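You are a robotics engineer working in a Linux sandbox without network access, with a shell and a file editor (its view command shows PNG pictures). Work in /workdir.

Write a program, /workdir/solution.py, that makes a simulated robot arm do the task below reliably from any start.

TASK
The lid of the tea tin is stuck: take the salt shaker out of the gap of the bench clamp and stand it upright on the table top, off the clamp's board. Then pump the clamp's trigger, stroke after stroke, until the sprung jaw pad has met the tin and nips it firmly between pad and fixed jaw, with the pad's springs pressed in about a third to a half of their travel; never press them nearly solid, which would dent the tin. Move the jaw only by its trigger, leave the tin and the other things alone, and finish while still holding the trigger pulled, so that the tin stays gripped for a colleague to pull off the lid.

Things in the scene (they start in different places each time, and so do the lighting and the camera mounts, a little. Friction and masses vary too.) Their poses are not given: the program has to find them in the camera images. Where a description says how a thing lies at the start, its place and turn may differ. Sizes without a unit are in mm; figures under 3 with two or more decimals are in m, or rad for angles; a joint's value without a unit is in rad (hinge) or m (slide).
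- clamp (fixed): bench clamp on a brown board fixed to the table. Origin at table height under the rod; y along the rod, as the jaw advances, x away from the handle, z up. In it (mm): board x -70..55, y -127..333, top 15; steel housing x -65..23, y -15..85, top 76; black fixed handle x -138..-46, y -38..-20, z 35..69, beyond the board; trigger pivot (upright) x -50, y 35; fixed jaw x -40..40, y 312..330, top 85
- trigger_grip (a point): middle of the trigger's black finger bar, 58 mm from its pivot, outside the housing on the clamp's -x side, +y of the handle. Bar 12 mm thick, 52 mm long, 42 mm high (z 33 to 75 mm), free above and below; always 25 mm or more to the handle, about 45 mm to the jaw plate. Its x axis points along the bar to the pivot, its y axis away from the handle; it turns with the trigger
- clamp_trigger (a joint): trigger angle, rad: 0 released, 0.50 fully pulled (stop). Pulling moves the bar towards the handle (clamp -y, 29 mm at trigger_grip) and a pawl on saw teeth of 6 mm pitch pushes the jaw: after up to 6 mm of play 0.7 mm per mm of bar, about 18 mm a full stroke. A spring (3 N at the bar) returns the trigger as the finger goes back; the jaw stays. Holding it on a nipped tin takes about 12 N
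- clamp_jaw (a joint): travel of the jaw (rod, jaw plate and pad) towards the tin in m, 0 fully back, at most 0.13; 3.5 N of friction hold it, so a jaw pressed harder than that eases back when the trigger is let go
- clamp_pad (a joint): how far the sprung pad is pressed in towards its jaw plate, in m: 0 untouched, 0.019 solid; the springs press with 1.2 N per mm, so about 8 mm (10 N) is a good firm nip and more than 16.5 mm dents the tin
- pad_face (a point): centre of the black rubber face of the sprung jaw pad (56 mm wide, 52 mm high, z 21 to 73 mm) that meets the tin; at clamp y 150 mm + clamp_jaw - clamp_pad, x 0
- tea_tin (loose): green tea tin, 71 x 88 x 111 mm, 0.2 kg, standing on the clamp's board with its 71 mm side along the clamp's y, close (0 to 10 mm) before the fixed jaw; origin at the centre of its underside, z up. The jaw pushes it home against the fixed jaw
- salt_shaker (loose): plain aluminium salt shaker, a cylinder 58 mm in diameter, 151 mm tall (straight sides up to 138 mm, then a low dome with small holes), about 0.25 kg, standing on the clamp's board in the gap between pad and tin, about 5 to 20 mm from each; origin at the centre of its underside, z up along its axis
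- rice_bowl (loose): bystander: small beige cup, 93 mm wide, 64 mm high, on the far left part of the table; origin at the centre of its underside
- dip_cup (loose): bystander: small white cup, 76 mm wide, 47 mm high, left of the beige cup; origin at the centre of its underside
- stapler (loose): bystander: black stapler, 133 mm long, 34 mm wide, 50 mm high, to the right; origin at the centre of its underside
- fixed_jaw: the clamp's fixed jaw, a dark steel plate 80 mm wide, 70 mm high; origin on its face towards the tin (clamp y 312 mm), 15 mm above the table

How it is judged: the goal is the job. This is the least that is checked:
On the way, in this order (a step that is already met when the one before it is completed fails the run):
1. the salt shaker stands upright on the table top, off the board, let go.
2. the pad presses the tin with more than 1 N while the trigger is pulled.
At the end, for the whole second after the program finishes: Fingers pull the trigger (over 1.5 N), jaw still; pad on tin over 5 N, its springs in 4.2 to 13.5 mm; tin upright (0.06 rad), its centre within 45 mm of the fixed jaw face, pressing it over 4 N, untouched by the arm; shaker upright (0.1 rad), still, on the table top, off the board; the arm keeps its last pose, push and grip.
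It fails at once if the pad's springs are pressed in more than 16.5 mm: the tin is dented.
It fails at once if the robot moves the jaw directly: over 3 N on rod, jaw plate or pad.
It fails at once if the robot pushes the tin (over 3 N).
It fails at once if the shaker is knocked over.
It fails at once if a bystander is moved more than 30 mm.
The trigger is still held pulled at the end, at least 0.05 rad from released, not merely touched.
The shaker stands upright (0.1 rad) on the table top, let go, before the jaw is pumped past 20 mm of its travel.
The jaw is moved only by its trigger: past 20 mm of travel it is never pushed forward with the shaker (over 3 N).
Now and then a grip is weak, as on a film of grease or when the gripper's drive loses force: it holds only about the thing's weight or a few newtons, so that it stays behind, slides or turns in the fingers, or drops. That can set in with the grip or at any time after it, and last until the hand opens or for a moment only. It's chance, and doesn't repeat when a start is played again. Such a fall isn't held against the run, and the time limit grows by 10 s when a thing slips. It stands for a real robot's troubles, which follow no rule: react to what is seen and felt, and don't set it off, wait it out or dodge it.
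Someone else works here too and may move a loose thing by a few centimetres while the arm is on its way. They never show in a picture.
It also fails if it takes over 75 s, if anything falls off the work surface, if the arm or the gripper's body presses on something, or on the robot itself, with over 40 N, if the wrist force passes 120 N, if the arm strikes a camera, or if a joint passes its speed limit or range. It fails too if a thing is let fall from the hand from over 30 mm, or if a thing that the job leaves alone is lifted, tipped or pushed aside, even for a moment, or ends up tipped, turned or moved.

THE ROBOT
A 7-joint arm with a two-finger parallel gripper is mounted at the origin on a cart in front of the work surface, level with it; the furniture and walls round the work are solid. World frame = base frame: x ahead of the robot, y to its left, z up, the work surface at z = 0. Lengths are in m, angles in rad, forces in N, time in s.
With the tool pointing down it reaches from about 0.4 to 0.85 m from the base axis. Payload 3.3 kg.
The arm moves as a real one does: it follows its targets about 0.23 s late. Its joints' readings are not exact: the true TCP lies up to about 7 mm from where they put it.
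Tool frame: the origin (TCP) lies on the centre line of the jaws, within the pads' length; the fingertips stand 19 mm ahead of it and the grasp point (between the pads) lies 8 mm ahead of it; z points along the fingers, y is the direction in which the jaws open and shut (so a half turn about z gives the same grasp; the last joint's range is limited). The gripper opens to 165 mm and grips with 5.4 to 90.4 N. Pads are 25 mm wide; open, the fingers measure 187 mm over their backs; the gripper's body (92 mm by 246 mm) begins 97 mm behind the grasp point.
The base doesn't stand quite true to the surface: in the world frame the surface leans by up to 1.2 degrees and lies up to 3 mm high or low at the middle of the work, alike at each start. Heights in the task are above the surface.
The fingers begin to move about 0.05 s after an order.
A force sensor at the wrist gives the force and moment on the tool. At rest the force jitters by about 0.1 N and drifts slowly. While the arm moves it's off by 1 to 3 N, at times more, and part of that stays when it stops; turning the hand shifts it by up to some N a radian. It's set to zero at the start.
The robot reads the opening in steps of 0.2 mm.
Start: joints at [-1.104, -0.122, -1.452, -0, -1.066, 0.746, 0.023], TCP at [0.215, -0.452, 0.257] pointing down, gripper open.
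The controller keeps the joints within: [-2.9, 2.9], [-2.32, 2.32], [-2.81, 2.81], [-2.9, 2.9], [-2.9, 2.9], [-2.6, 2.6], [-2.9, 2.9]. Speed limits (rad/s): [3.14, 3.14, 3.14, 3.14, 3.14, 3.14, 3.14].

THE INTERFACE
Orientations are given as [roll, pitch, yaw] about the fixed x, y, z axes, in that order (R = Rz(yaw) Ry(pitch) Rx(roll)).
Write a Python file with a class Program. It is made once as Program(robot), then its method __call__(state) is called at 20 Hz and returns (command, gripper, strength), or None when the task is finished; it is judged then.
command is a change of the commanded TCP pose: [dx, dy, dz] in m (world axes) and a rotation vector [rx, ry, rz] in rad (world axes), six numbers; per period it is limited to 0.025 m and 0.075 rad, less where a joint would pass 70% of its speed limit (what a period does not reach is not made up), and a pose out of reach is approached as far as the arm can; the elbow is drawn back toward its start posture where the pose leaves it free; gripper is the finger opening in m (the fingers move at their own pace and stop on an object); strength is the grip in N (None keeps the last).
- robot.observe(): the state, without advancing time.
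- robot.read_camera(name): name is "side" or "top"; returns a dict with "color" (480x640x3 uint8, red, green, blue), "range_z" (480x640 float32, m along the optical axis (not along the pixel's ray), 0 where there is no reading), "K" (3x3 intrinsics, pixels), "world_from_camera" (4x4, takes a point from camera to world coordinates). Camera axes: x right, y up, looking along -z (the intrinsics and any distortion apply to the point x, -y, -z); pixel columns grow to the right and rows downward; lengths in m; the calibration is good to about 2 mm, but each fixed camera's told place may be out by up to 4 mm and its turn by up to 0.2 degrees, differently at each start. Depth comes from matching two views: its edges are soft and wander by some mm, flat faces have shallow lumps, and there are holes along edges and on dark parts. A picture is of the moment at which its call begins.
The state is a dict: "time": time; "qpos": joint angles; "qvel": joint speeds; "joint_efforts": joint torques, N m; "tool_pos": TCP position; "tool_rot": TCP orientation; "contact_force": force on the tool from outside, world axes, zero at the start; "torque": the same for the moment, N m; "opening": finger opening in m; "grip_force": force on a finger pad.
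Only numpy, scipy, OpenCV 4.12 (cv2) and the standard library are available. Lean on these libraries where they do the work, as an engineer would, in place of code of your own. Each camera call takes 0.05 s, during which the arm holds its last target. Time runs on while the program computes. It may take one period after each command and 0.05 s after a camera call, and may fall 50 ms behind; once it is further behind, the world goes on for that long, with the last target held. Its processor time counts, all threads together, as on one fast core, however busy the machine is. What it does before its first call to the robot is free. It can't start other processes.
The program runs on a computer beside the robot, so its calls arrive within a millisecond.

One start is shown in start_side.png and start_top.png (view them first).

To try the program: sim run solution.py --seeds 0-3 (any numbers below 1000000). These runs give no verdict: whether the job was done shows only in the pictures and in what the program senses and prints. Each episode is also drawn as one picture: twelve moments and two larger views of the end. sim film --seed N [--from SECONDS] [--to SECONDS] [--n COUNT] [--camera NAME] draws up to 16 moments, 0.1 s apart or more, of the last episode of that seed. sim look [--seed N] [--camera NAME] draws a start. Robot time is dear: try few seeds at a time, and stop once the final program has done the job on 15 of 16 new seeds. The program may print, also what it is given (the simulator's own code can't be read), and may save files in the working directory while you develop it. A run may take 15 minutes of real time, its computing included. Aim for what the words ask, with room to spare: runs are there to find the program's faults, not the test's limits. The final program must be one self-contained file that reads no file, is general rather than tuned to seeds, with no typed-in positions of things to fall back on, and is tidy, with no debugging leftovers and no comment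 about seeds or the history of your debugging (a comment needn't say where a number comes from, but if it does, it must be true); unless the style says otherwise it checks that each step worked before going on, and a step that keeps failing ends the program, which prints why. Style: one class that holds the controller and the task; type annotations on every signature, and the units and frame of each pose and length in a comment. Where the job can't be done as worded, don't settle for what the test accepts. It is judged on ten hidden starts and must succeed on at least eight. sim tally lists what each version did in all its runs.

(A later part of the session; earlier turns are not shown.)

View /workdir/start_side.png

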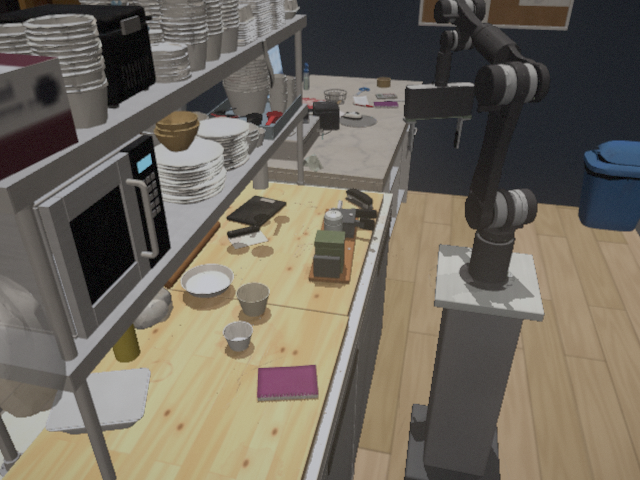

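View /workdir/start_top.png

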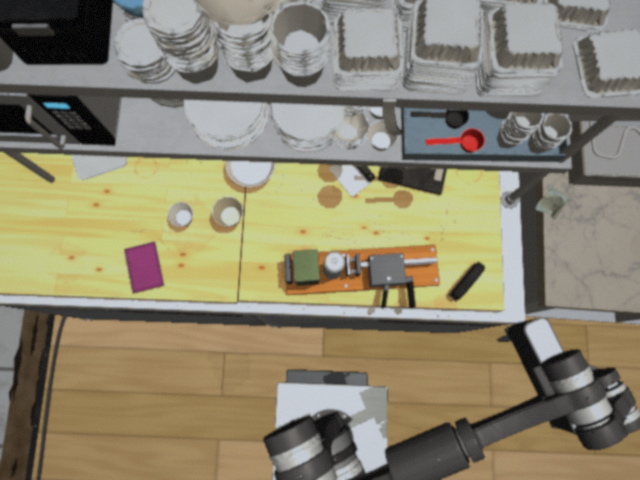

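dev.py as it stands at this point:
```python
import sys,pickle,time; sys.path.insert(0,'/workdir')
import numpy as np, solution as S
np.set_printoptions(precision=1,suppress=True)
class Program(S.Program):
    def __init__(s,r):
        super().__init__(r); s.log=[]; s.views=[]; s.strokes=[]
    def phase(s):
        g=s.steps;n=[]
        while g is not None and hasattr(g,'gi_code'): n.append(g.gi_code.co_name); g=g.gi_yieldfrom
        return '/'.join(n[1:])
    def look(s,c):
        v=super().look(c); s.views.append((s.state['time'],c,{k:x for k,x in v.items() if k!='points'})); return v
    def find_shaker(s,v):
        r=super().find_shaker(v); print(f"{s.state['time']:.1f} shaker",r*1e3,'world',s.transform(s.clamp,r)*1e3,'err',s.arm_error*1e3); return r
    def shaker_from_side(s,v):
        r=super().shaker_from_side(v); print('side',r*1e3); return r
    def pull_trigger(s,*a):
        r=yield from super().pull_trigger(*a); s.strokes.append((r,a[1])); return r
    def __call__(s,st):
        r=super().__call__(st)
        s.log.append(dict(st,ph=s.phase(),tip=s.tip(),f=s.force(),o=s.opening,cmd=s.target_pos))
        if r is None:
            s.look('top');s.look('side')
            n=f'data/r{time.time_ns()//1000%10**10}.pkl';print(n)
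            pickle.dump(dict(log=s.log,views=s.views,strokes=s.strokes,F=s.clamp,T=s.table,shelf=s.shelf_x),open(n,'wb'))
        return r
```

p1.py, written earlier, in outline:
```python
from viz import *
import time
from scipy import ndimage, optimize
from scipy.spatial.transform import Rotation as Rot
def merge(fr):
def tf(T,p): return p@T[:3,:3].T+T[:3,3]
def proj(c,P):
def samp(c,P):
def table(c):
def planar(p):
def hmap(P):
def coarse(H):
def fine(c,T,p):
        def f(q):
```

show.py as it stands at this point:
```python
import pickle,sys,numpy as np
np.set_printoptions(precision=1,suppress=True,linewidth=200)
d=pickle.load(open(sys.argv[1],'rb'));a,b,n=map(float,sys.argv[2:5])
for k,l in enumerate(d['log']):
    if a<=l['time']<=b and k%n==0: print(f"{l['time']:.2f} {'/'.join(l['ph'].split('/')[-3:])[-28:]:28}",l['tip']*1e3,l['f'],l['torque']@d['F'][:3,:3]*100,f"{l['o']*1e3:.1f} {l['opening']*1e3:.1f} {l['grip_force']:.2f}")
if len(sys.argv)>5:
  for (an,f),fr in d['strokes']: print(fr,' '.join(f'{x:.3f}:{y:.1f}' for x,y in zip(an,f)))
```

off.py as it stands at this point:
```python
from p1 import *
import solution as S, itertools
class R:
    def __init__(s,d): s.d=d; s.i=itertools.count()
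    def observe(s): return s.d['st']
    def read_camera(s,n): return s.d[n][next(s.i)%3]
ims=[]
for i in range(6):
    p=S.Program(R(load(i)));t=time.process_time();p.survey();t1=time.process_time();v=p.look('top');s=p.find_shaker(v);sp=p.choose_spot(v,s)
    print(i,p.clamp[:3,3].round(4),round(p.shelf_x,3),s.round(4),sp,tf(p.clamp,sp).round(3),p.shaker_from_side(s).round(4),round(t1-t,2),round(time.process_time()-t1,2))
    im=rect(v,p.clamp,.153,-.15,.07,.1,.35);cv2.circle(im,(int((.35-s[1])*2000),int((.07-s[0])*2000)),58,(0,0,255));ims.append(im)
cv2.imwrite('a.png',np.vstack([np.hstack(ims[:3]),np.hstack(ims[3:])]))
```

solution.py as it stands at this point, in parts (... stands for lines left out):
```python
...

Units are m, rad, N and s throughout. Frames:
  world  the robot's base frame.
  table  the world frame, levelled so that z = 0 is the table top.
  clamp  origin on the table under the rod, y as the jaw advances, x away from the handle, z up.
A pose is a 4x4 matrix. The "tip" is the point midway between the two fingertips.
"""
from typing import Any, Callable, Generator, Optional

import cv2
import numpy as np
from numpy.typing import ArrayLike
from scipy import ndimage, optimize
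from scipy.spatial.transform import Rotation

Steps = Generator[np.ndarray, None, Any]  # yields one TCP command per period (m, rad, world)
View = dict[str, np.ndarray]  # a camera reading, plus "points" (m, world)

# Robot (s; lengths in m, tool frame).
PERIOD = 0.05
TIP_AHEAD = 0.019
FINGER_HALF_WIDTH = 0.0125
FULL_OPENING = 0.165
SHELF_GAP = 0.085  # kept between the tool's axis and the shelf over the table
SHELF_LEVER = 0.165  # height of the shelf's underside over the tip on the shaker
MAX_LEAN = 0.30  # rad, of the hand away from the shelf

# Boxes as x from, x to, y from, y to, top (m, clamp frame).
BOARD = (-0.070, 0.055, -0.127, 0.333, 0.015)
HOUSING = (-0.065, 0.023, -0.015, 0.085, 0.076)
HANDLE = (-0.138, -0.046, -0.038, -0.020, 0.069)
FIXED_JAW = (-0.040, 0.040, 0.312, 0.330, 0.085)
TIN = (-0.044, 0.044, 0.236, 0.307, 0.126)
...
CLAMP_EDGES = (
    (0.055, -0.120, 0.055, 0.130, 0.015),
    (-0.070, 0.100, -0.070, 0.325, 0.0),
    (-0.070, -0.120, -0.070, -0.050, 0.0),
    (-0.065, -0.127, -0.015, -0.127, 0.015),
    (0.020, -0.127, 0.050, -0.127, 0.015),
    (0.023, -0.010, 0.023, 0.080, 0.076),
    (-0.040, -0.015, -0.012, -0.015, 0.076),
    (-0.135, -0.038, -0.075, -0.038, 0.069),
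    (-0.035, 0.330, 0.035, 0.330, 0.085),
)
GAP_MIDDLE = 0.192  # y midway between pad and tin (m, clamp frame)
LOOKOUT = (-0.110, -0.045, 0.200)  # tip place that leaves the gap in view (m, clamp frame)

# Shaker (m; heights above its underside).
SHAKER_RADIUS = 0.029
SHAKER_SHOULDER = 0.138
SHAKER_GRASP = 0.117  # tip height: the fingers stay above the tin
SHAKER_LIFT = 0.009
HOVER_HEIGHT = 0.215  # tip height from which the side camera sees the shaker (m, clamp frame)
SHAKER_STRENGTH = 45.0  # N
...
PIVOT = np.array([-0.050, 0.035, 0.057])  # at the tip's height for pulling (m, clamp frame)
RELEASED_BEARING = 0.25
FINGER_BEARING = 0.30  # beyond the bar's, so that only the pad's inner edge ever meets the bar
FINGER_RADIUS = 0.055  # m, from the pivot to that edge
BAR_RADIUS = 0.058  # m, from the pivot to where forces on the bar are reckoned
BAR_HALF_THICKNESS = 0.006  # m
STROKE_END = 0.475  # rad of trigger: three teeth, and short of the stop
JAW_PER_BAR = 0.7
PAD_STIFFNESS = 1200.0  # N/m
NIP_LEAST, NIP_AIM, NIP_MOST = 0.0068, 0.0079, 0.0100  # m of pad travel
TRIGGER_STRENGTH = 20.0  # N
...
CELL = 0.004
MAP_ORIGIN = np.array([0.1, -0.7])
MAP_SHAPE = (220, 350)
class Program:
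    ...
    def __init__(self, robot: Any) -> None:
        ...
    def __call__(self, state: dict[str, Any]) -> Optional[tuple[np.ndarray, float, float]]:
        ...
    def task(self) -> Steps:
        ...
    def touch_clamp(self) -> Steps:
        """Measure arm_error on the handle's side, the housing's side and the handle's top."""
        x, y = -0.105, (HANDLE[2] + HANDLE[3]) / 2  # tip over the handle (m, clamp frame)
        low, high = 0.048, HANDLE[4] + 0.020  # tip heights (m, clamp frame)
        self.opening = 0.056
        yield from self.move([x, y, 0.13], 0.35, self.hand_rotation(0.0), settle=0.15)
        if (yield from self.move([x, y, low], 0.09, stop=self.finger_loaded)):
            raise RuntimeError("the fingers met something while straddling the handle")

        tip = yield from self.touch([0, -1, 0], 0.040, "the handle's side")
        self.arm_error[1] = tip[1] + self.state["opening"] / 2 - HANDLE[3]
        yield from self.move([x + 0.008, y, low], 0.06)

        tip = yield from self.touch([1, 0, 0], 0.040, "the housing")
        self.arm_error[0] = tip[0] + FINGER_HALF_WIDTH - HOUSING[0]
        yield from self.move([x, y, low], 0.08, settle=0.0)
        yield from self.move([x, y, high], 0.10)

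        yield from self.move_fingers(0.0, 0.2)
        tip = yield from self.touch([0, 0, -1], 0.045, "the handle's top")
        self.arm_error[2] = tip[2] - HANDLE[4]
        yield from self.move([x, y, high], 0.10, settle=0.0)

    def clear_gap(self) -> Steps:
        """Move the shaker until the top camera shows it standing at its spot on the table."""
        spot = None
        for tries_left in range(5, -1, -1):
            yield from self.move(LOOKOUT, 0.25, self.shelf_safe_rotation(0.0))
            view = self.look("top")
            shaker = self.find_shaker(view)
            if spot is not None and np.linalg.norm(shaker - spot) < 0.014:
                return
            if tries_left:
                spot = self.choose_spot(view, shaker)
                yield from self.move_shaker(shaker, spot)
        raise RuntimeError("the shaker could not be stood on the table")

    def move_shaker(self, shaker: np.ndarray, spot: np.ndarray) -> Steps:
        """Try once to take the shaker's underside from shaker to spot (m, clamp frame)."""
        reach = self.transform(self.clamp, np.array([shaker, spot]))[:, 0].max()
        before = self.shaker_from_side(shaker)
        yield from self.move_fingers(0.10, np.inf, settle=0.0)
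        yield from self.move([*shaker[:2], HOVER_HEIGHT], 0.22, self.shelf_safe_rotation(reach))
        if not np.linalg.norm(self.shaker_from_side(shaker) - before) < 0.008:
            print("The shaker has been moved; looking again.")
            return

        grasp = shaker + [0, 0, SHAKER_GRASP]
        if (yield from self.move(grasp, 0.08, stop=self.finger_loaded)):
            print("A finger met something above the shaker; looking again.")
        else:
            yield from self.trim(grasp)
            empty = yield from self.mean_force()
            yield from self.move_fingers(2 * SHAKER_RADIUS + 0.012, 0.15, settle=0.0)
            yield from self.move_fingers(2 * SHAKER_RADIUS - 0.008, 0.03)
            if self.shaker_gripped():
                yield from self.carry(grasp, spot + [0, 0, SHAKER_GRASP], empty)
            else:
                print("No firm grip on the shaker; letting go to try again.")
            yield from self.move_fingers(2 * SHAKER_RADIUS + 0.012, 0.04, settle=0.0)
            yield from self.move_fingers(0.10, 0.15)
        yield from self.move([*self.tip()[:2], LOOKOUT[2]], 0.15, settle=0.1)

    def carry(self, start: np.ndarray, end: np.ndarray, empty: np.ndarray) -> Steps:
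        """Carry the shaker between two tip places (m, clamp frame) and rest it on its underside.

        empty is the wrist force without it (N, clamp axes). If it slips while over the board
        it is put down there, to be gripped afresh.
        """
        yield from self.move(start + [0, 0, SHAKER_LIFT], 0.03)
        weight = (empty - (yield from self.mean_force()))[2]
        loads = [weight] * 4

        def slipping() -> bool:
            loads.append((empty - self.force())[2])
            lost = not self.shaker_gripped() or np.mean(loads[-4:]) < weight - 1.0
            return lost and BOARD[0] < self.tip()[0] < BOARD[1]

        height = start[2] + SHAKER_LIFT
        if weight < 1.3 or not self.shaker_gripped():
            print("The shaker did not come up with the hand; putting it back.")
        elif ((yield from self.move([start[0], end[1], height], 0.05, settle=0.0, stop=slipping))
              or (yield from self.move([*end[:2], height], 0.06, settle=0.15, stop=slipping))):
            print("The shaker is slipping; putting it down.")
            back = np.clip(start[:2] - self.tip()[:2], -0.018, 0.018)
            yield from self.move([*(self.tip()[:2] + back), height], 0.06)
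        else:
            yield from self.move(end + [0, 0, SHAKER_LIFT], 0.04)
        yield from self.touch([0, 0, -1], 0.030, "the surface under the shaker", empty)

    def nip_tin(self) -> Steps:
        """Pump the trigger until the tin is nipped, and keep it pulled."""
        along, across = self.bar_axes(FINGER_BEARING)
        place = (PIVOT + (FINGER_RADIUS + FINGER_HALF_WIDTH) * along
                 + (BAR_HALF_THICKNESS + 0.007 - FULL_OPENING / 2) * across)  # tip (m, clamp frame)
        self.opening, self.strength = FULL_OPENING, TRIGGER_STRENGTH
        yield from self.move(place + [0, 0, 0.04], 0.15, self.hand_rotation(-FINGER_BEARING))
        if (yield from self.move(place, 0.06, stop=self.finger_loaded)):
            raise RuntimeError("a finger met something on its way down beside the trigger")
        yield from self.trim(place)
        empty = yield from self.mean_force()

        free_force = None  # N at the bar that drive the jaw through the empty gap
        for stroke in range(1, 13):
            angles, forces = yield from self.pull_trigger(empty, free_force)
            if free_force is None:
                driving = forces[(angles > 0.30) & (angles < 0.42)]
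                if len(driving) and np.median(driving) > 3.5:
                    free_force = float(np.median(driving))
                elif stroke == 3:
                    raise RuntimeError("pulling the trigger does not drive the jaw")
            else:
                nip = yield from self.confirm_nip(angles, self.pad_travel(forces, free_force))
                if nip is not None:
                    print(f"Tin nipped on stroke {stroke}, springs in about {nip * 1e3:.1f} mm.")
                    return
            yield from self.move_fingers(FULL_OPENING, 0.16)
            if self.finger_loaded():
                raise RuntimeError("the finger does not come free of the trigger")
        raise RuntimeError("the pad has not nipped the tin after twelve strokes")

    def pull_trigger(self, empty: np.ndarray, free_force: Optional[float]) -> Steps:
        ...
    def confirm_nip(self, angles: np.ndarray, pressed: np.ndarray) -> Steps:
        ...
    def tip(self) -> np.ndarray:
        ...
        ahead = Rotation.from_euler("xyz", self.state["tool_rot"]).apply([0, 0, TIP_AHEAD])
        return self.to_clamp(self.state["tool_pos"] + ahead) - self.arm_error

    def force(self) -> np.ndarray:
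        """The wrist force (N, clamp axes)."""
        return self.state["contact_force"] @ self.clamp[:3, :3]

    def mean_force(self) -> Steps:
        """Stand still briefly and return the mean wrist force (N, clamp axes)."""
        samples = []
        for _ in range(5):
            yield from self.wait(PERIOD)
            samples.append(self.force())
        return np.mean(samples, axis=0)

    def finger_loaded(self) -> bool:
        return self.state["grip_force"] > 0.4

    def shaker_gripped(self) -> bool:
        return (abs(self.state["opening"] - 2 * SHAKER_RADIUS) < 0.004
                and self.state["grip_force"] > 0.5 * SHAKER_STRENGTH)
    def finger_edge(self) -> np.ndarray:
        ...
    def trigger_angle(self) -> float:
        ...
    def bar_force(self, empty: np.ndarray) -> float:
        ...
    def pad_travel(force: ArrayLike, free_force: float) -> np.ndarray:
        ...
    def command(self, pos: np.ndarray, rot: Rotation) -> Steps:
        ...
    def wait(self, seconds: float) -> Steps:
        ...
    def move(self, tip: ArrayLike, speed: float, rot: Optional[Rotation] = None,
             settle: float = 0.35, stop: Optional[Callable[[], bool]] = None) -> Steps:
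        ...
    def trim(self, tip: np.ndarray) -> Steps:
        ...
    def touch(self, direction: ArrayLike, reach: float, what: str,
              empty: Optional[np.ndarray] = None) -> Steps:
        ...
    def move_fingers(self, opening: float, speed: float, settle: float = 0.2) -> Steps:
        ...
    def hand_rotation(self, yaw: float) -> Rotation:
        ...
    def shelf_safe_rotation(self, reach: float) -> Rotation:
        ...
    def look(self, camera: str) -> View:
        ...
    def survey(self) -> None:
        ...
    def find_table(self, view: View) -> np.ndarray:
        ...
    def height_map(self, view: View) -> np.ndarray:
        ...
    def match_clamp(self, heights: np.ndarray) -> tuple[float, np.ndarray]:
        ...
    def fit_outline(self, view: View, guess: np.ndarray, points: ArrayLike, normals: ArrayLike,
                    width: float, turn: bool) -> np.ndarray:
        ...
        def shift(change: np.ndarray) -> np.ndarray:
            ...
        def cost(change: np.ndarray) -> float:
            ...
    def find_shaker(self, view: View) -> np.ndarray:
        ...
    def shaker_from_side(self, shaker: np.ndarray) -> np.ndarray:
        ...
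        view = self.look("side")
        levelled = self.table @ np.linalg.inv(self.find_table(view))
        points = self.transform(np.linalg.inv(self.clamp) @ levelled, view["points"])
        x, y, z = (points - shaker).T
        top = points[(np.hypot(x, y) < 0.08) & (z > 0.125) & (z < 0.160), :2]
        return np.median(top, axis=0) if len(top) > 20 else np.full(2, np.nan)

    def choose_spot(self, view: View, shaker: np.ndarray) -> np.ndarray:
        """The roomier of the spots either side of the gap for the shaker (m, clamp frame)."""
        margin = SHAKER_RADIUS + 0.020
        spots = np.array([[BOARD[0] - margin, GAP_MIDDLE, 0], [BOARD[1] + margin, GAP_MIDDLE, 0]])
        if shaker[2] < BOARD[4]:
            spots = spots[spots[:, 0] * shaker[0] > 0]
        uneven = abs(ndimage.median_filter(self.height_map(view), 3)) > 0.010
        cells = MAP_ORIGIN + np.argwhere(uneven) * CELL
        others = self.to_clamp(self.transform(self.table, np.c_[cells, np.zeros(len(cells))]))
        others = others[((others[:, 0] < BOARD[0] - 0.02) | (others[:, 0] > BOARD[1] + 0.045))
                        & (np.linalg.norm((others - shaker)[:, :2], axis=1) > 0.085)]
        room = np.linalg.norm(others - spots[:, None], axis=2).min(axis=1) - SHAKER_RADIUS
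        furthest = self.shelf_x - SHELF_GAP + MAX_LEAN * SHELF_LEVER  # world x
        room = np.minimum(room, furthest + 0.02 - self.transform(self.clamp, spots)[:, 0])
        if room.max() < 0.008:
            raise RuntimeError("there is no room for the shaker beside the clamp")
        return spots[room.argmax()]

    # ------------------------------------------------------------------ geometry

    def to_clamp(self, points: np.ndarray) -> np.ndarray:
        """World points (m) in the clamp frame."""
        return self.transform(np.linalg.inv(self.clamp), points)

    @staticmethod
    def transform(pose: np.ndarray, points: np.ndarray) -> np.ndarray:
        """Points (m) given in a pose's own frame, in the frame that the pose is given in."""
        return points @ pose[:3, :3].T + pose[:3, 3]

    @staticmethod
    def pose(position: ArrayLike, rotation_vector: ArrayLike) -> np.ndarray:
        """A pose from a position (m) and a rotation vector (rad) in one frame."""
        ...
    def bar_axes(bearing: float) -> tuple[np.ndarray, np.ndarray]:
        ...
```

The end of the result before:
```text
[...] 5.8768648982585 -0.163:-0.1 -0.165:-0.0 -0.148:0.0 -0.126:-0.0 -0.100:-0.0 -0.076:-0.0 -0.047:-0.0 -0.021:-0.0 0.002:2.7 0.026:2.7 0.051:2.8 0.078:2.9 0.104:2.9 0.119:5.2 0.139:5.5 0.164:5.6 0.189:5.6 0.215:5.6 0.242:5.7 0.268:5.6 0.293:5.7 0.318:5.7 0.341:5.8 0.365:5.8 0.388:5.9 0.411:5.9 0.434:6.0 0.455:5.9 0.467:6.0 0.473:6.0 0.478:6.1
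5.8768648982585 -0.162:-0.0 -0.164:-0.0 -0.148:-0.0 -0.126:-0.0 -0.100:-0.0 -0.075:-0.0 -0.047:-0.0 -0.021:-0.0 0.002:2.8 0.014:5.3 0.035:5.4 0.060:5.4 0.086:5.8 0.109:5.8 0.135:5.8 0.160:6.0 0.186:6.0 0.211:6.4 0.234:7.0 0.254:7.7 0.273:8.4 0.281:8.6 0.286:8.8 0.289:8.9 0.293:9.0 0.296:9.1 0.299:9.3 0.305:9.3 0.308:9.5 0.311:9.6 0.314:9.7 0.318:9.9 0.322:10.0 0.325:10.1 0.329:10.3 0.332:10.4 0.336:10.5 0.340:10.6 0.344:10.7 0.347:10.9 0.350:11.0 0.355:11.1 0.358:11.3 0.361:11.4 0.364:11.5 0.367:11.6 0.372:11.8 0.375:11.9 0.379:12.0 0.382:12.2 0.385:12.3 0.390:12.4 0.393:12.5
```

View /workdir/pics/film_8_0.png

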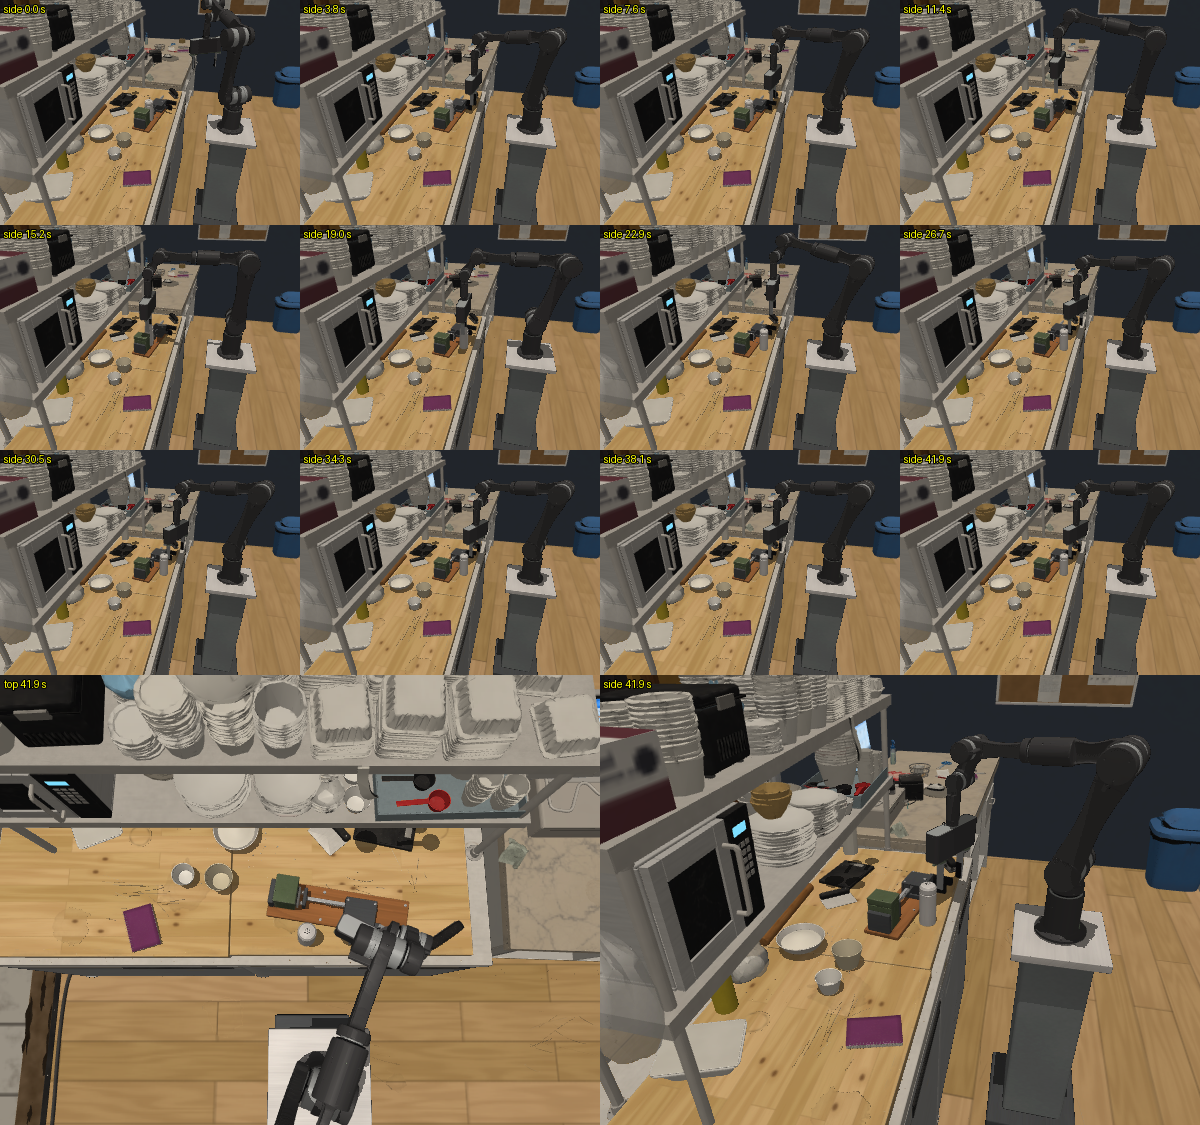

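```bash
cd /workdir; sim run dev.py --seeds 18-23 | tee out1.txt
cat > chk.py <<'E'
from p1 import *
import sys,re
txt=''.join(open(f).read() for f in sys.argv[1:]);ims=[]
for seed,f in re.findall(r'seed (\d+): .*?(data/r\d+\.pkl)',txt,re.S):
    d=pickle.load(open(f,'rb'));F=d['F'];tops=[v for t,c,v in d['views'] if c=='top']
    # rod/jaw plate edge, start and end
    def edge(v,y0):
        ys=np.arange(y0-.012,y0+.012,.0002);P=np.array([[[x,y,.06] for y in ys] for x in(-.003,0,.003)])
        g=ndimage.gaussian_filter1d(samp(v,tf(F,P)).mean((0,2)),8,order=1);return ys[g.argmin()]
    def plate(v,y0):
        ys=np.arange(y0-.008,y0+.008,.0002);P=np.array([[[x,y,.075] for y in ys] for x in(.016,.02,.024,.028)])
        c=samp(v,tf(F,P)).mean(0);g=ndimage.gaussian_filter1d(c[:,0]-c[:,2],8,order=1);return ys[g.argmin()]
    L=[l for l in d['log'] if 'carry/move' in l['ph']];M=[l for l in d['log'] if 'carry/mean' in l['ph']]
    s=''
    if M:
      L=[l for l in L if l['time']>M[-1]['time']];M=M[-5:]
      if len(L)>5:
        fz=np.convolve([l['f'][2] for l in L],np.ones(4)/4,'valid')-np.mean([l['f'][2] for l in M]);tq=ndimage.uniform_filter1d(np.array([l['torque'] for l in L]),4,0)-np.mean([l['torque'] for l in M],0)
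        s=f"dFz {fz.max():.2f} dT {np.linalg.norm(tq[:,:2],axis=1).max():.3f}"
    print(seed,'pad by camera %.1f %.1f'%((edge(tops[-1],.213)-edge(tops[0],.114))*1e3-91,(plate(tops[-1],.213)-plate(tops[0],.114))*1e3-91),s,'angle %.2f force %.1f'%tuple(d['strokes'][-1][0][:,-1]) if d['strokes'] else '')
    im=rect(tops[-1],F,.076,-.17,.17,-.05,.35,.001);cv2.putText(im,seed,(5,20),0,.7,(0,0,255),2);ims.append(im)
while len(ims)%4: ims.append(ims[0]*0)
cv2.imwrite('a.png',np.vstack([np.hstack(ims[k:k+4]) for k in range(0,len(ims),4)]))
E
python3 chk.py out1.txt
```

View /workdir/a.png

```text
seed 18: ran (12.76 s, 0.16 s of it while the program computed)
  peaks (forces smoothed over 0.04 s; joint_speed as a share of its limit): {'wrist_N': 9.83, 'joint_speed': 0.36}
  printed:
    11.0 shaker [-15.3 189.3  15. ] world [514.2 168.8  15.1] err [ 2.8 -2.7  5.7]
    Giving up: there is no room for the shaker beside the clamp
    data/r8758069493.pkl
seed 19: ran (45.13 s, 0.13 s of it while the program computed)
  peaks (forces smoothed over 0.04 s; joint_speed as a share of its limit): {'wrist_N': 18.18, 'joint_speed': 0.3}
  printed:
    12.0 shaker [-20.9 194.8  15. ] world [493.  195.3  24.1] err [ 2.8 -4.3 -3. ]
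    side [-13.4 200.5]
    side [-13.4 195.7]
    25.8 shaker [104.3 190.5   0. ] world [609.9 241.2  11.8] err [ 2.8 -4.3 -3. ]
    Tin nipped on stroke 6, springs in about 8.1 mm.
    data/r8807826637.pkl
seed 20: ran (45.39 s, 0.14 s of it while the program computed)
  peaks (forces smoothed over 0.04 s; joint_speed as a share of its limit): {'wrist_N': 16.94, 'joint_speed': 0.26}
  printed:
    11.6 shaker [-11.3 190.2  15. ] world [530.7  76.4  21.2] err [ 6.1  3.4 -2.5]
    side [ -2.3 207.9]
    side [ -2.7 204.9]
    25.2 shaker [108.7 185.2   0. ] world [645.7 111.7   8.3] err [ 6.1  3.4 -2.5]
    Tin nipped on stroke 6, springs in about 8.2 mm.
    data/r8798338875.pkl
seed 21: ran (12.4 s, 0.15 s of it while the program computed)
  peaks (forces smoothed over 0.04 s; joint_speed as a share of its limit): {'wrist_N': 10.55, 'joint_speed': 0.33}
  printed:
    10.6 shaker [  0.5 194.1  15. ] world [593.2  72.9  16.2] err [ 1.1 -2.7  4.9]
    Giving up: there is no room for the shaker beside the clamp
    data/r8755757229.pkl
seed 22: ran (45.23 s, 0.08 s of it while the program computed)
  peaks (forces smoothed over 0.04 s; joint_speed as a share of its limit): {'wrist_N': 15.56, 'joint_speed': 0.35}
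  printed:
    10.2 shaker [  2.7 194.7  15. ] world [589.9 -31.1  14.8] err [4.6 3.5 5. ]
    side [ -8.4 202.3]
    side [ -9.8 201.5]
    23.6 shaker [-118.7  189.6    0. ] world [471.   -7.7  -2.2] err [4.6 3.5 5. ]
    Tin nipped on stroke 7, springs in about 8.2 mm.
    data/r8825833191.pkl
seed 23: ran (15.82 s, 0.12 s of it while the program computed)
  peaks (forces smoothed over 0.04 s; joint_speed as a share of its limit): {'wrist_N': 15.12, 'joint_speed': 0.36}
  printed:
    10.8 shaker [ -9.5 190.9  15. ] world [574.7  94.4  27. ] err [ 4.2  2.9 -6.5]
    side [-17. 204.]
    side [-16.6 204.6]
    Giving up: the arm does not reach its target
    data/r8793477317.pkl
seed 18 drawn, picture: /workdir/pics/film_15_18.png
seed 19 drawn, picture: /workdir/pics/film_15_19.png
seed 20 drawn, picture: /workdir/pics/film_15_20.png
seed 21 drawn, picture: /workdir/pics/film_15_21.png
seed 22 drawn, picture: /workdir/pics/film_15_22.png
seed 23 drawn, picture: /workdir/pics/film_15_23.png
6 run
18 pad by camera 18.4 1.8  
19 pad by camera 5.0 5.2 dFz 0.91 dT 0.052 angle 0.39 force 12.7
20 pad by camera 6.8 7.6 dFz 0.77 dT 0.060 angle 0.26 force 12.6
21 pad by camera 8.8 -1.0  
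22 pad by camera 5.8 6.0 dFz 0.99 dT 0.051 angle 0.26 force 12.6
23 pad by camera 23.4 15.6
```

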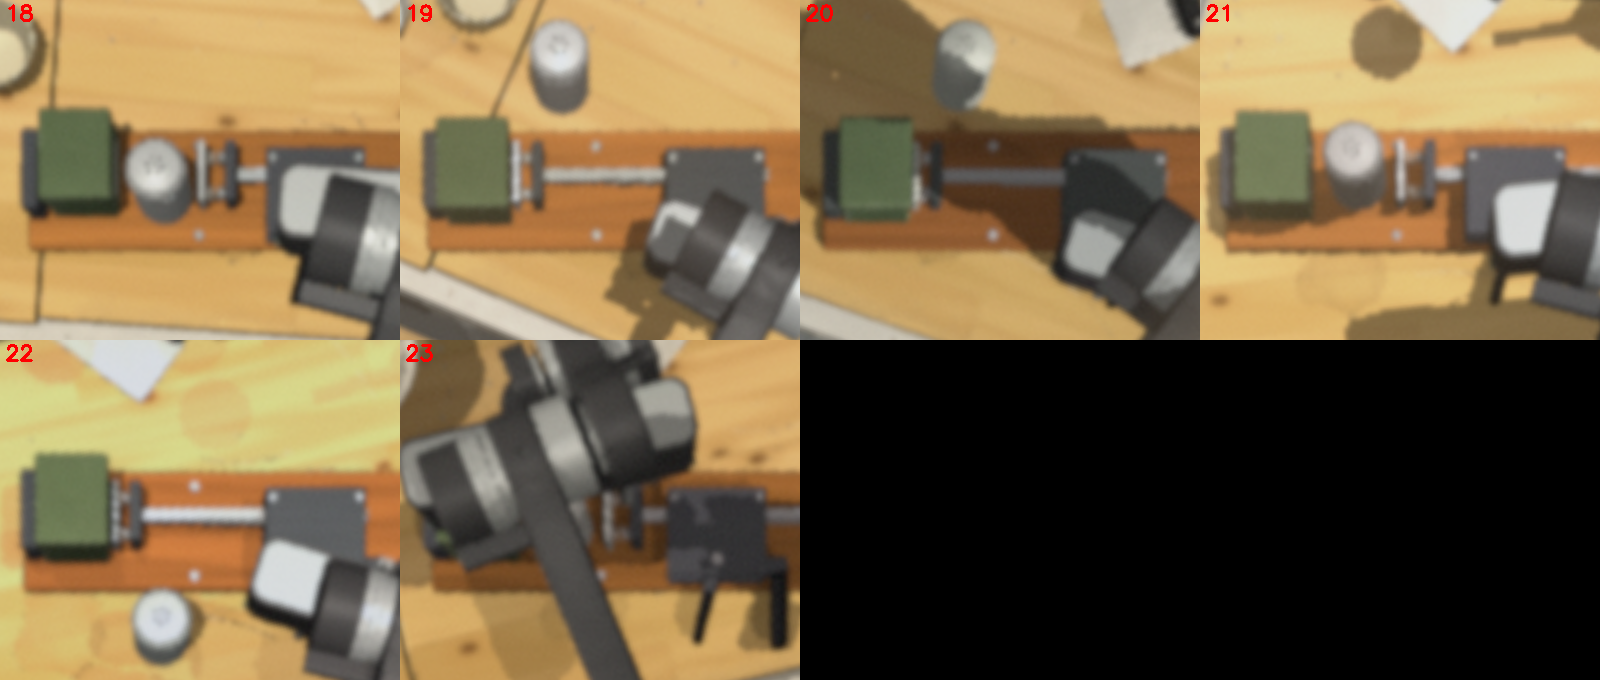

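```bash
cd /workdir; python3 show.py data/r8793477317.pkl 10.5 16 2; cat > o2.py <<'E'
from p1 import *
import solution as S
def mk(f):
    d=pickle.load(open(f,'rb'))
    class R:
        def observe(s): return d['log'][0]
        def read_camera(s,n): return s.v
    r=R();p=S.Program(r);p.clamp=d['F'];p.table=d['T'];p.shelf_x=d['shelf'];return d,r,p
if __name__=='__main__':
  ims=[]
  for f in('r8758069493','r8755757229','r8793477317'):
    d,r,p=mk(f'data/{f}.pkl');r.v=d['views'][1][2];v=p.look('top');H=ndimage.median_filter(p.height_map(v),3);print(p.shelf_x)
    ims.append(cv2.resize(cm(H,-.02,.02)[180:60:-1,280:80:-1],None,fx=3,fy=3,interpolation=0))
  print([l['qpos'].round(2) for l in d['log'][-60::10]])
  cv2.imwrite('a.png',np.hstack(ims))
E
python3 o2.py
```

View /workdir/a.png

View /workdir/pics/film_15_23.png

```text
10.57 clear_gap/move/command       [-110.1  -53.2  187.9] [0.2 1.2 2.4] [-5.6  0.7 -4.3] 0.0 0.4 0.00
10.67 clear_gap/move/command       [-111.7  -54.7  197.2] [-1.9  0.5  1.5] [-4.9  2.6 -5.7] 0.0 0.4 0.00
10.77 ove_shaker/move_fingers/wait [-113.8  -55.1  200.8] [-2.8  1.1 -0.3] [-4.   8.6 -4.4] 100.0 0.4 0.00
11.17 move_shaker/move/command     [-113.8  -55.5  203.7] [-1.3  0.8 -0. ] [-1.7  2.1 -5.2] 100.0 6.1 0.00
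11.27 move_shaker/move/command     [-113.6  -55.5  204. ] [-1.8  1.   0.1] [-4.2  0.9 -5.9] 100.0 29.2 0.00
11.37 move_shaker/move/command     [-112.7  -54.3  205.1] [-2.2 -0.7 -0.2] [-23.5   5.4  -4.3] 100.0 55.2 0.00
11.47 move_shaker/move/command     [-109.1  -44.4  205.7] [-0.5  1.8 -0.8] [-10.2   9.2  -4.2] 100.0 81.7 0.00
11.57 move_shaker/move/command     [-102.1  -28.9  206.7] [-0.1 -1.7 -0.5] [-13.9   6.8  -5.8] 100.0 97.7 0.00
11.67 move_shaker/move/command     [-92.7  -7.7 208. ] [-0.   0.8  0.7] [-9.9  5.9 -6.1] 100.0 99.7 0.00
11.77 move_shaker/move/command     [-81.2  18.  209.8] [ 0.3 -0.9  2.2] [-9.8  5.7 -5.6] 100.0 99.9 0.00
11.87 move_shaker/move/command     [-68.6  46.8 211.8] [0.7 0.7 1.8] [-5.2  3.2 -5.2] 100.0 100.1 0.00
11.97 move_shaker/move/command     [-55.7  77.1 213.8] [-1.8  0.3  1.5] [-4.3  1.9 -4.2] 100.0 100.1 0.00
12.07 move_shaker/move/command     [-43.  107.8 215.6] [-1.7  2.4 -0.5] [ 1.1  2.1 -4.9] 100.0 100.1 0.00
12.17 move_shaker/move/command     [-31.7 134.  217.2] [-3.3  2.5 -0.7] [ 3.9 -0.7 -4.9] 100.0 100.1 0.00
12.27 move_shaker/move/command     [-23.5 155.  218.2] [-1.6  2.9  2.3] [ 6.6 -1.5 -7.2] 100.0 100.1 0.00
12.37 move_shaker/move/command     [-18.1 169.1 218.8] [-1.8  1.4  0.5] [ 7.7 -2.4 -6.5] 100.0 100.1 0.00
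12.47 move_shaker/move/command     [-15.5 175.7 219. ] [-1.4  1.3  0.8] [ 5.1  1.  -5. ] 100.0 100.1 0.00
12.57 move_shaker/move/command     [-14.2 178.3 219.1] [-1.2  1.1  0.1] [-0.9  0.8 -6.6] 100.0 100.1 0.00
12.67 move_shaker/move/command     [-13.6 179.3 219.2] [-1.3  0.4 -0. ] [-2.3  3.  -4.2] 100.0 100.1 0.00
12.92 move_shaker/move/command     [-13.1 179.9 219.1] [-1.7  0.8  0.1] [-3.   2.2 -5.8] 100.0 100.1 0.00
13.02 move_shaker/move/command     [-13.  180.1 219.1] [-1.7  1.   0.1] [-1.7  3.6 -4.8] 100.0 100.1 0.00
13.12 move_shaker/move/command     [-12.8 180.3 217.9] [-1.6  1.   0.4] [-2.   3.2 -6.1] 100.0 100.1 0.00
13.22 move_shaker/move/command     [-12.6 180.5 212.4] [-2.5 -0.   1. ] [-2.   2.1 -5.3] 100.0 100.1 0.00
13.32 move_shaker/move/command     [-12.7 180.4 203.7] [-1.7  1.   1.8] [-1.5  1.7 -6.7] 100.0 100.1 0.00
13.42 move_shaker/move/command     [-13.  180.4 193. ] [-1.6  1.9  0.3] [-2.8  3.  -4.3] 100.0 100.1 0.00
13.52 move_shaker/move/command     [-13.1 180.4 181.2] [-0.8 -0.   0.7] [-3.2  2.4 -6.9] 100.0 100.1 0.00
13.62 move_shaker/move/command     [-13.2 180.3 169.3] [-0.7  0.3 -1.9] [-2.4  3.5 -6.2] 100.0 100.1 0.00
13.72 move_shaker/move/command     [-13.2 180.3 158.3] [-1.5  0.9 -1.9] [-3.6  2.2 -4.5] 100.0 100.1 0.00
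13.82 move_shaker/move/command     [-13.3 180.3 149.1] [-1.2  1.4 -0.6] [-2.9  2.1 -4.8] 100.0 100.1 0.00
13.92 move_shaker/move/command     [-13.3 180.3 142.5] [-1.8  0.1 -0.3] [-2.4  2.1 -4.8] 100.0 100.1 0.00
14.02 move_shaker/move/command     [-13.2 180.3 138.9] [-1.4  1.1  0.3] [-0.5  4.5 -4.5] 100.0 100.1 0.00
14.12 move_shaker/move/command     [-13.  180.3 137.4] [-1.9  1.  -0.2] [-3.   2.6 -6.9] 100.0 100.1 0.00
14.22                              [-12.9 180.4 136.8] [-1.7  0.9  0. ] [-1.2  4.8 -5.5] 100.0 100.1 0.00
0.6945677812472466
0.6965849878227902
0.6901584901658023
[array([-0.28, -0.31, -1.67,  0.02, -1.12,  0.65, -0.27]), array([-0.19, -0.27, -1.63,  0.02, -1.1 ,  0.66, -0.18]), array([ 0.07, -0.07, -1.44,  0.02, -1.02,  0.72,  0.07]), array([ 0.16,  0.03, -1.34,  0.01, -0.98,  0.76,  0.16]), array([ 0.16,  0.04, -1.36,  0.01, -0.98,  0.75,  0.16]), array([ 0.16,  0.05, -1.45,  0.01, -0.95,  0.67,  0.16])]
```

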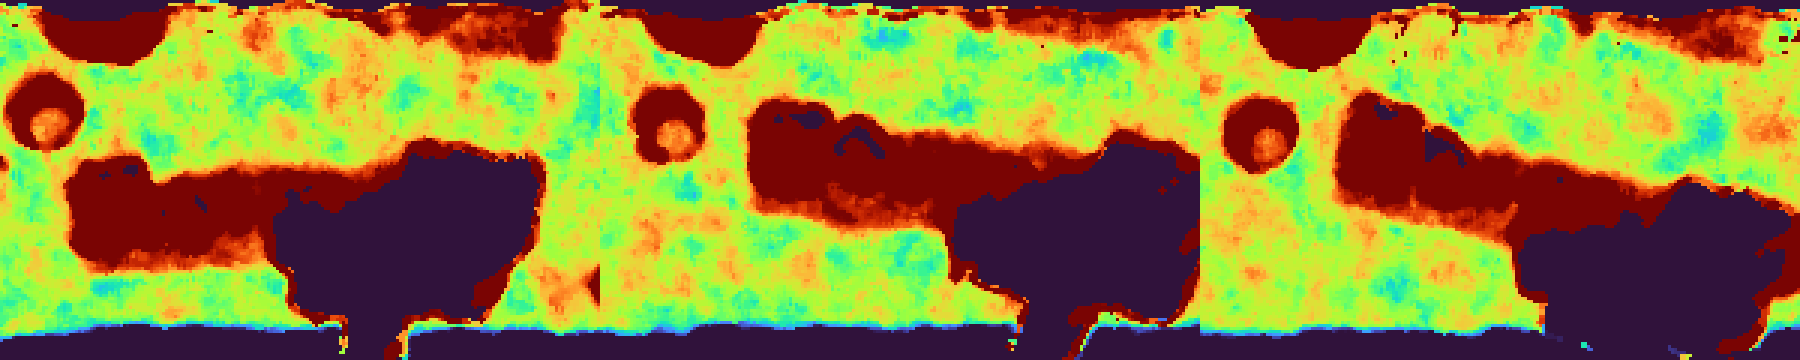

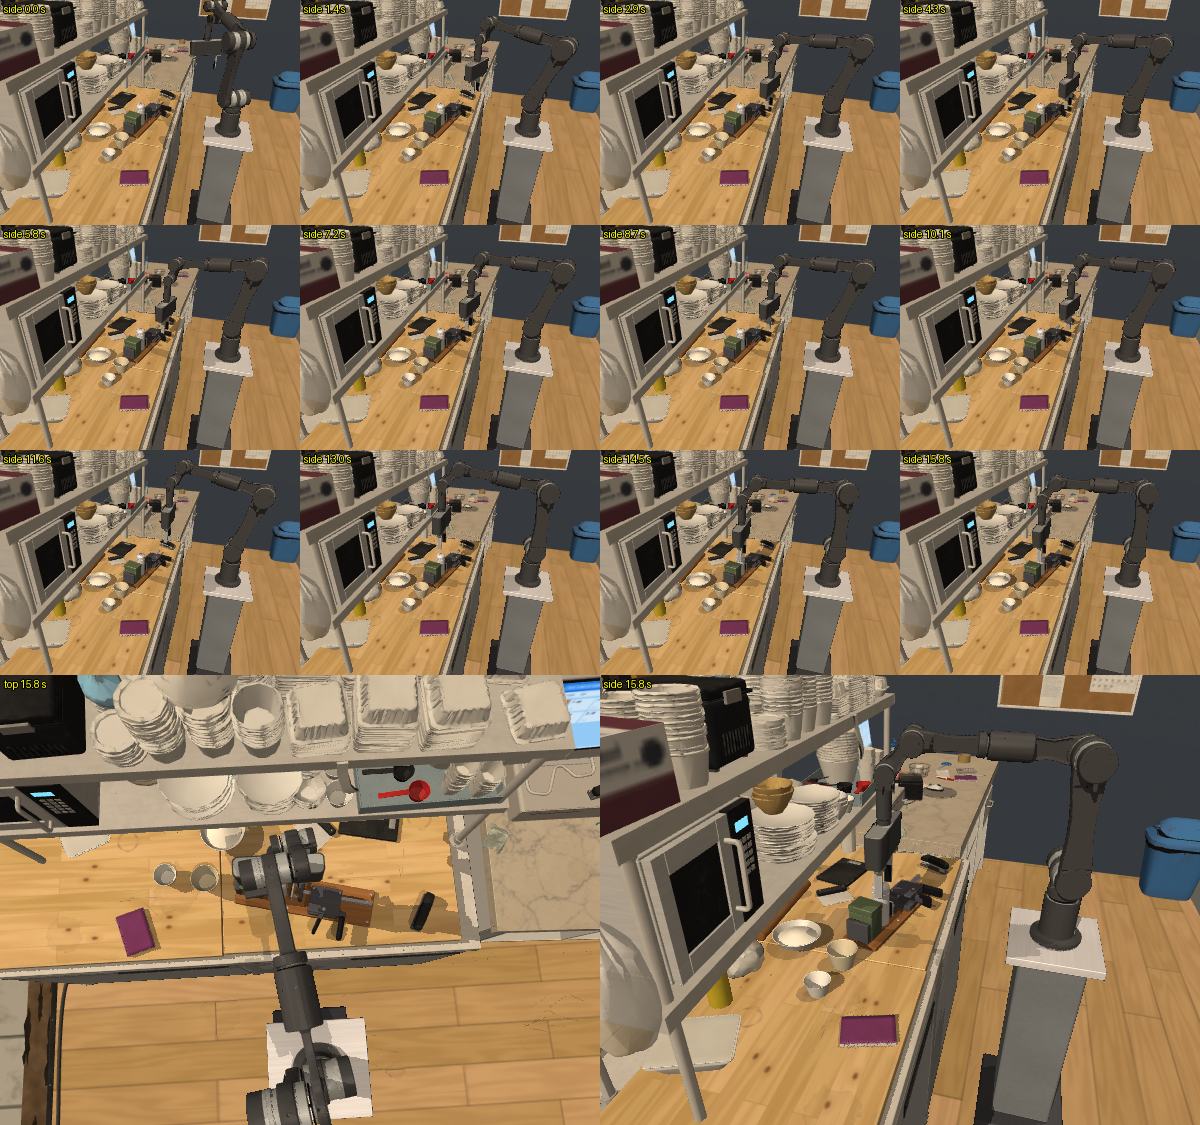

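```bash
cd /workdir; cat > ed.py <<'E'
s=open('solution.py').read()
def rep(a,b):
    global s
    assert s.count(a)==1,a
    s=s.replace(a,b)
def between(a,b,new):
    global s
    i=s.index(a);j=s.index(b,i);s=s[:i]+new+s[j:]
rep("[x, y, 0.13], 0.35,","[x, y, 0.13], TOP_SPEED,")
rep("LOOKOUT, 0.25,","LOOKOUT, TOP_SPEED,")
rep("FULL_OPENING = 0.165\n","FULL_OPENING = 0.165\nTOP_SPEED = 0.27  # m/s, mean; its peak stays within what one period's command may be\n")
between("    def carry(","    def nip_tin(",'''    def carry(self, start: np.ndarray, end: np.ndarray, empty: np.ndarray) -> Steps:
        """Carry the shaker between two tip places (m, clamp frame) and rest it on its underside.

        empty is the wrist force without it (N, clamp axes). If it slips while over the board
        it is put down there, to be gripped afresh.
        """
        height = start[2] + SHAKER_LIFT
        yield from self.move([*start[:2], height], 0.03)
        force, moment = yield from self.mean_load()
        recent = deque([np.zeros(3)] * 4, maxlen=4)  # change of tipping moment (N m), weight (N)

        def slipping() -> bool:
            recent.append(np.r_[(self.state["torque"] - moment)[:2], (self.force() - force)[2]])
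            change = np.mean(recent, axis=0)
            lost = not self.shaker_gripped() or np.hypot(*change[:2]) > 0.11 or change[2] > 1.7
            return lost and BOARD[0] < self.tip()[0] < BOARD[1]

        route = [(start[0], GAP_MIDDLE), end[:2]]
        if abs(end[1] - GAP_MIDDLE) > 0.001:
            route.insert(1, (np.sign(end[0]) * GAP_EXIT, GAP_MIDDLE))
        if (empty - force)[2] < 1.3 or not self.shaker_gripped():
            print("The shaker did not come up with the hand; putting it back.")
        else:
            for corner in route:
                if (yield from self.move([*corner, height], 0.06, settle=0.1, stop=slipping)):
                    print("The shaker is slipping; putting it down.")
                    back = np.clip(start[0] - self.tip()[0], -0.018, 0.018)  # undoes its tilt
                    yield from self.move(self.tip() + [back, 0, 0], 0.06)
                    break
            else:
                yield from self.move(end + [0, 0, 0.006], 0.04, settle=0.2)
        yield from self.touch([0, 0, -1], 0.020, "the surface under the shaker", empty)

''')
rep("from typing import","from collections import deque\nfrom typing import")
s=s.replace("empty = yield from self.mean_force()","empty, _ = yield from self.mean_load()")
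between("    def mean_force(","    def finger_loaded(",'''    def mean_load(self) -> Steps:
        """Stand still briefly; return the wrist's force (N, clamp axes) and moment (N m, world)."""
        samples = []
        for _ in range(5):
            yield from self.wait(PERIOD)
            samples.append((self.force(), self.state["torque"]))
        return np.mean(samples, axis=0)

''')
rep("LOOKOUT = (","GAP_EXIT = 0.085  # x to either side at which the shaker is clear of both (m, clamp frame)\nLOOKOUT = (")
between("    def choose_spot(","    # ------------------------------------------------------------------ geometry",'''    def choose_spot(self, view: View, shaker: np.ndarray) -> np.ndarray:
        """A roomy spot on the table, near the gap, for the shaker now at shaker (m, clamp frame)."""
        heights = ndimage.median_filter(self.height_map(view), 5)
        cells = MAP_ORIGIN + np.argwhere((heights > 0.020) | (heights < -0.014)) * CELL
        others = self.to_clamp(self.transform(self.table, np.c_[cells, np.zeros(len(cells))]))
        x, y, _ = others.T
        clamp_or_hand = (x < BOARD[1] + 0.045) & ((x > BOARD[0] - 0.02) | (y < GAP_MIDDLE - 0.05))
        others = others[~clamp_or_hand & (np.hypot(x - shaker[0], y - shaker[1]) > 0.09)]

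        furthest = self.shelf_x - SHELF_GAP + MAX_LEAN * SHELF_LEVER  # m, world x
        margin = SHAKER_RADIUS + 0.020
        choices = []
        for side in (BOARD[0] - margin, BOARD[1] + margin):
            if shaker[2] < BOARD[4] / 2 and side * shaker[0] < 0:
                continue  # it stands on the table, and the board lies in between
            for shift in np.arange(-5 if side > 0 else 0, 5) * 0.02:
                spot = np.array([side, GAP_MIDDLE + shift, 0])
                way = np.linspace([np.sign(side) * GAP_EXIT, GAP_MIDDLE, 0], spot, 5)
                room = min(distance.cdist(way, others).min(initial=1.0) - SHAKER_RADIUS,
                           furthest + 0.02 - self.transform(self.clamp, spot)[0])
                if room > 0.008:
                    choices.append((min(room, 0.035) - 0.2 * abs(shift), room, spot))
        if not choices:
            raise RuntimeError("there is no room for the shaker beside the clamp")
        return max(choices, key=lambda choice: choice[:2])[2]

''')
rep("from scipy.spatial.transform","from scipy.spatial import distance\nfrom scipy.spatial.transform")
open('solution.py','w').write(s)
E
python3 ed.py; python3 off.py; cat > o3.py <<'E'
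from o2 import *
import glob
for f in sorted(glob.glob('data/r*.pkl')):
    d,r,p=mk(f);r.v=d['views'][1][2];v=p.look('top');s=p.find_shaker(v);sp=p.choose_spot(v,s);F=d['F']
    tops=[v for t,c,v in d['views'] if c=='top'];out=[]
    for v,j in((tops[0],0),(tops[-1],.097)):
        ys=np.arange(.104+j,.124+j,.0002);P=np.array([[[x,y,.07] for y in ys] for x in(.016,.02,.024,.028,-.02,-.025)])
        c=samp(v,tf(F,P)).mean(0);a=ys[ndimage.gaussian_filter1d(c[:,0]-c[:,2],8,order=1).argmin()]
        y0=.145 if j==0 else .234
        ys=np.arange(y0-.008,y0+.008,.0002);P=np.array([[[x,y,.073] for y in ys] for x in np.linspace(-.012,.012,9)])
        b=ys[ndimage.gaussian_filter1d(samp(v,tf(F,P)).mean(0)[:,2],8).argmax()];out+=[a,b]
    out=np.array(out)*1e3
    print(f,sp,tf(F,sp).round(3),*((out.round(1),'squeeze',round(out[1]-out[0]-out[3]+out[2],1)) if d['strokes'] else ()))
E
python3 o3.py
```

```text
0 [ 0.5272 -0.1688 -0.0059] 0.7 [-0.0132  0.1979  0.015 ] [-0.119  0.212  0.   ] [ 0.445  0.06  -0.004] [-0.0311  0.226 ] 0.57 0.43
1 [ 0.5443 -0.1882 -0.0118] 0.694 [-0.0123  0.1896  0.015 ] [0.104 0.192 0.   ] [ 0.628  0.013 -0.007] [-0.0149  0.1981] 0.54 0.43
2 [ 0.6403 -0.1438 -0.0024] 0.695 [-0.0221  0.1964  0.015 ] [-0.119  0.192  0.   ] [ 0.527  0.051 -0.001] [-0.0187  0.2111] 0.55 0.4
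3 [ 0.61   -0.1471  0.0044] 0.693 [-0.008   0.1856  0.015 ] [0.104 0.192 0.   ] [0.635 0.07  0.007] [-0.0024  0.2092] 0.55 0.38
4 [ 0.5367 -0.1868 -0.0082] 0.692 [-0.0062  0.1923  0.015 ] [-0.119  0.192  0.   ] [ 0.493  0.035 -0.006] [-0.0071  0.208 ] 0.55 0.38
5 [ 0.5344 -0.1841 -0.0098] 0.695 [-0.0288  0.1959  0.015 ] [-0.119  0.192  0.   ] [ 0.468  0.032 -0.007] [-0.0342  0.208 ] 0.59 0.4
data/r8627033521.pkl [-0.119  0.232  0.   ] [ 0.449  0.08  -0.004] [114.6 150.  210.  235.8] squeeze 9.6
data/r8694227143.pkl [-0.119  0.192  0.   ] [ 0.527  0.051 -0.001] [113.8 148.6 210.4 237. ] squeeze 8.2
data/r8755757229.pkl [-0.119  0.192  0.   ] [ 0.474  0.083 -0.001]
data/r8758069493.pkl [0.104 0.192 0.   ] [0.633 0.18  0.002]
data/r8793477317.pkl [-0.119  0.192  0.   ] [0.469 0.122 0.01 ]
data/r8798338875.pkl [0.104 0.192 0.   ] [0.639 0.117 0.008] [108.6 144.  208.  234.2] squeeze 9.2
data/r8807826637.pkl [0.104 0.192 0.   ] [0.609 0.242 0.012] [111.6 145.6 207.  234.2] squeeze 6.8
data/r8825833191.pkl [-0.119  0.192  0.   ] [ 0.471 -0.005 -0.002] [111.2 146.8 208.  234.6] squeeze 9.0
```

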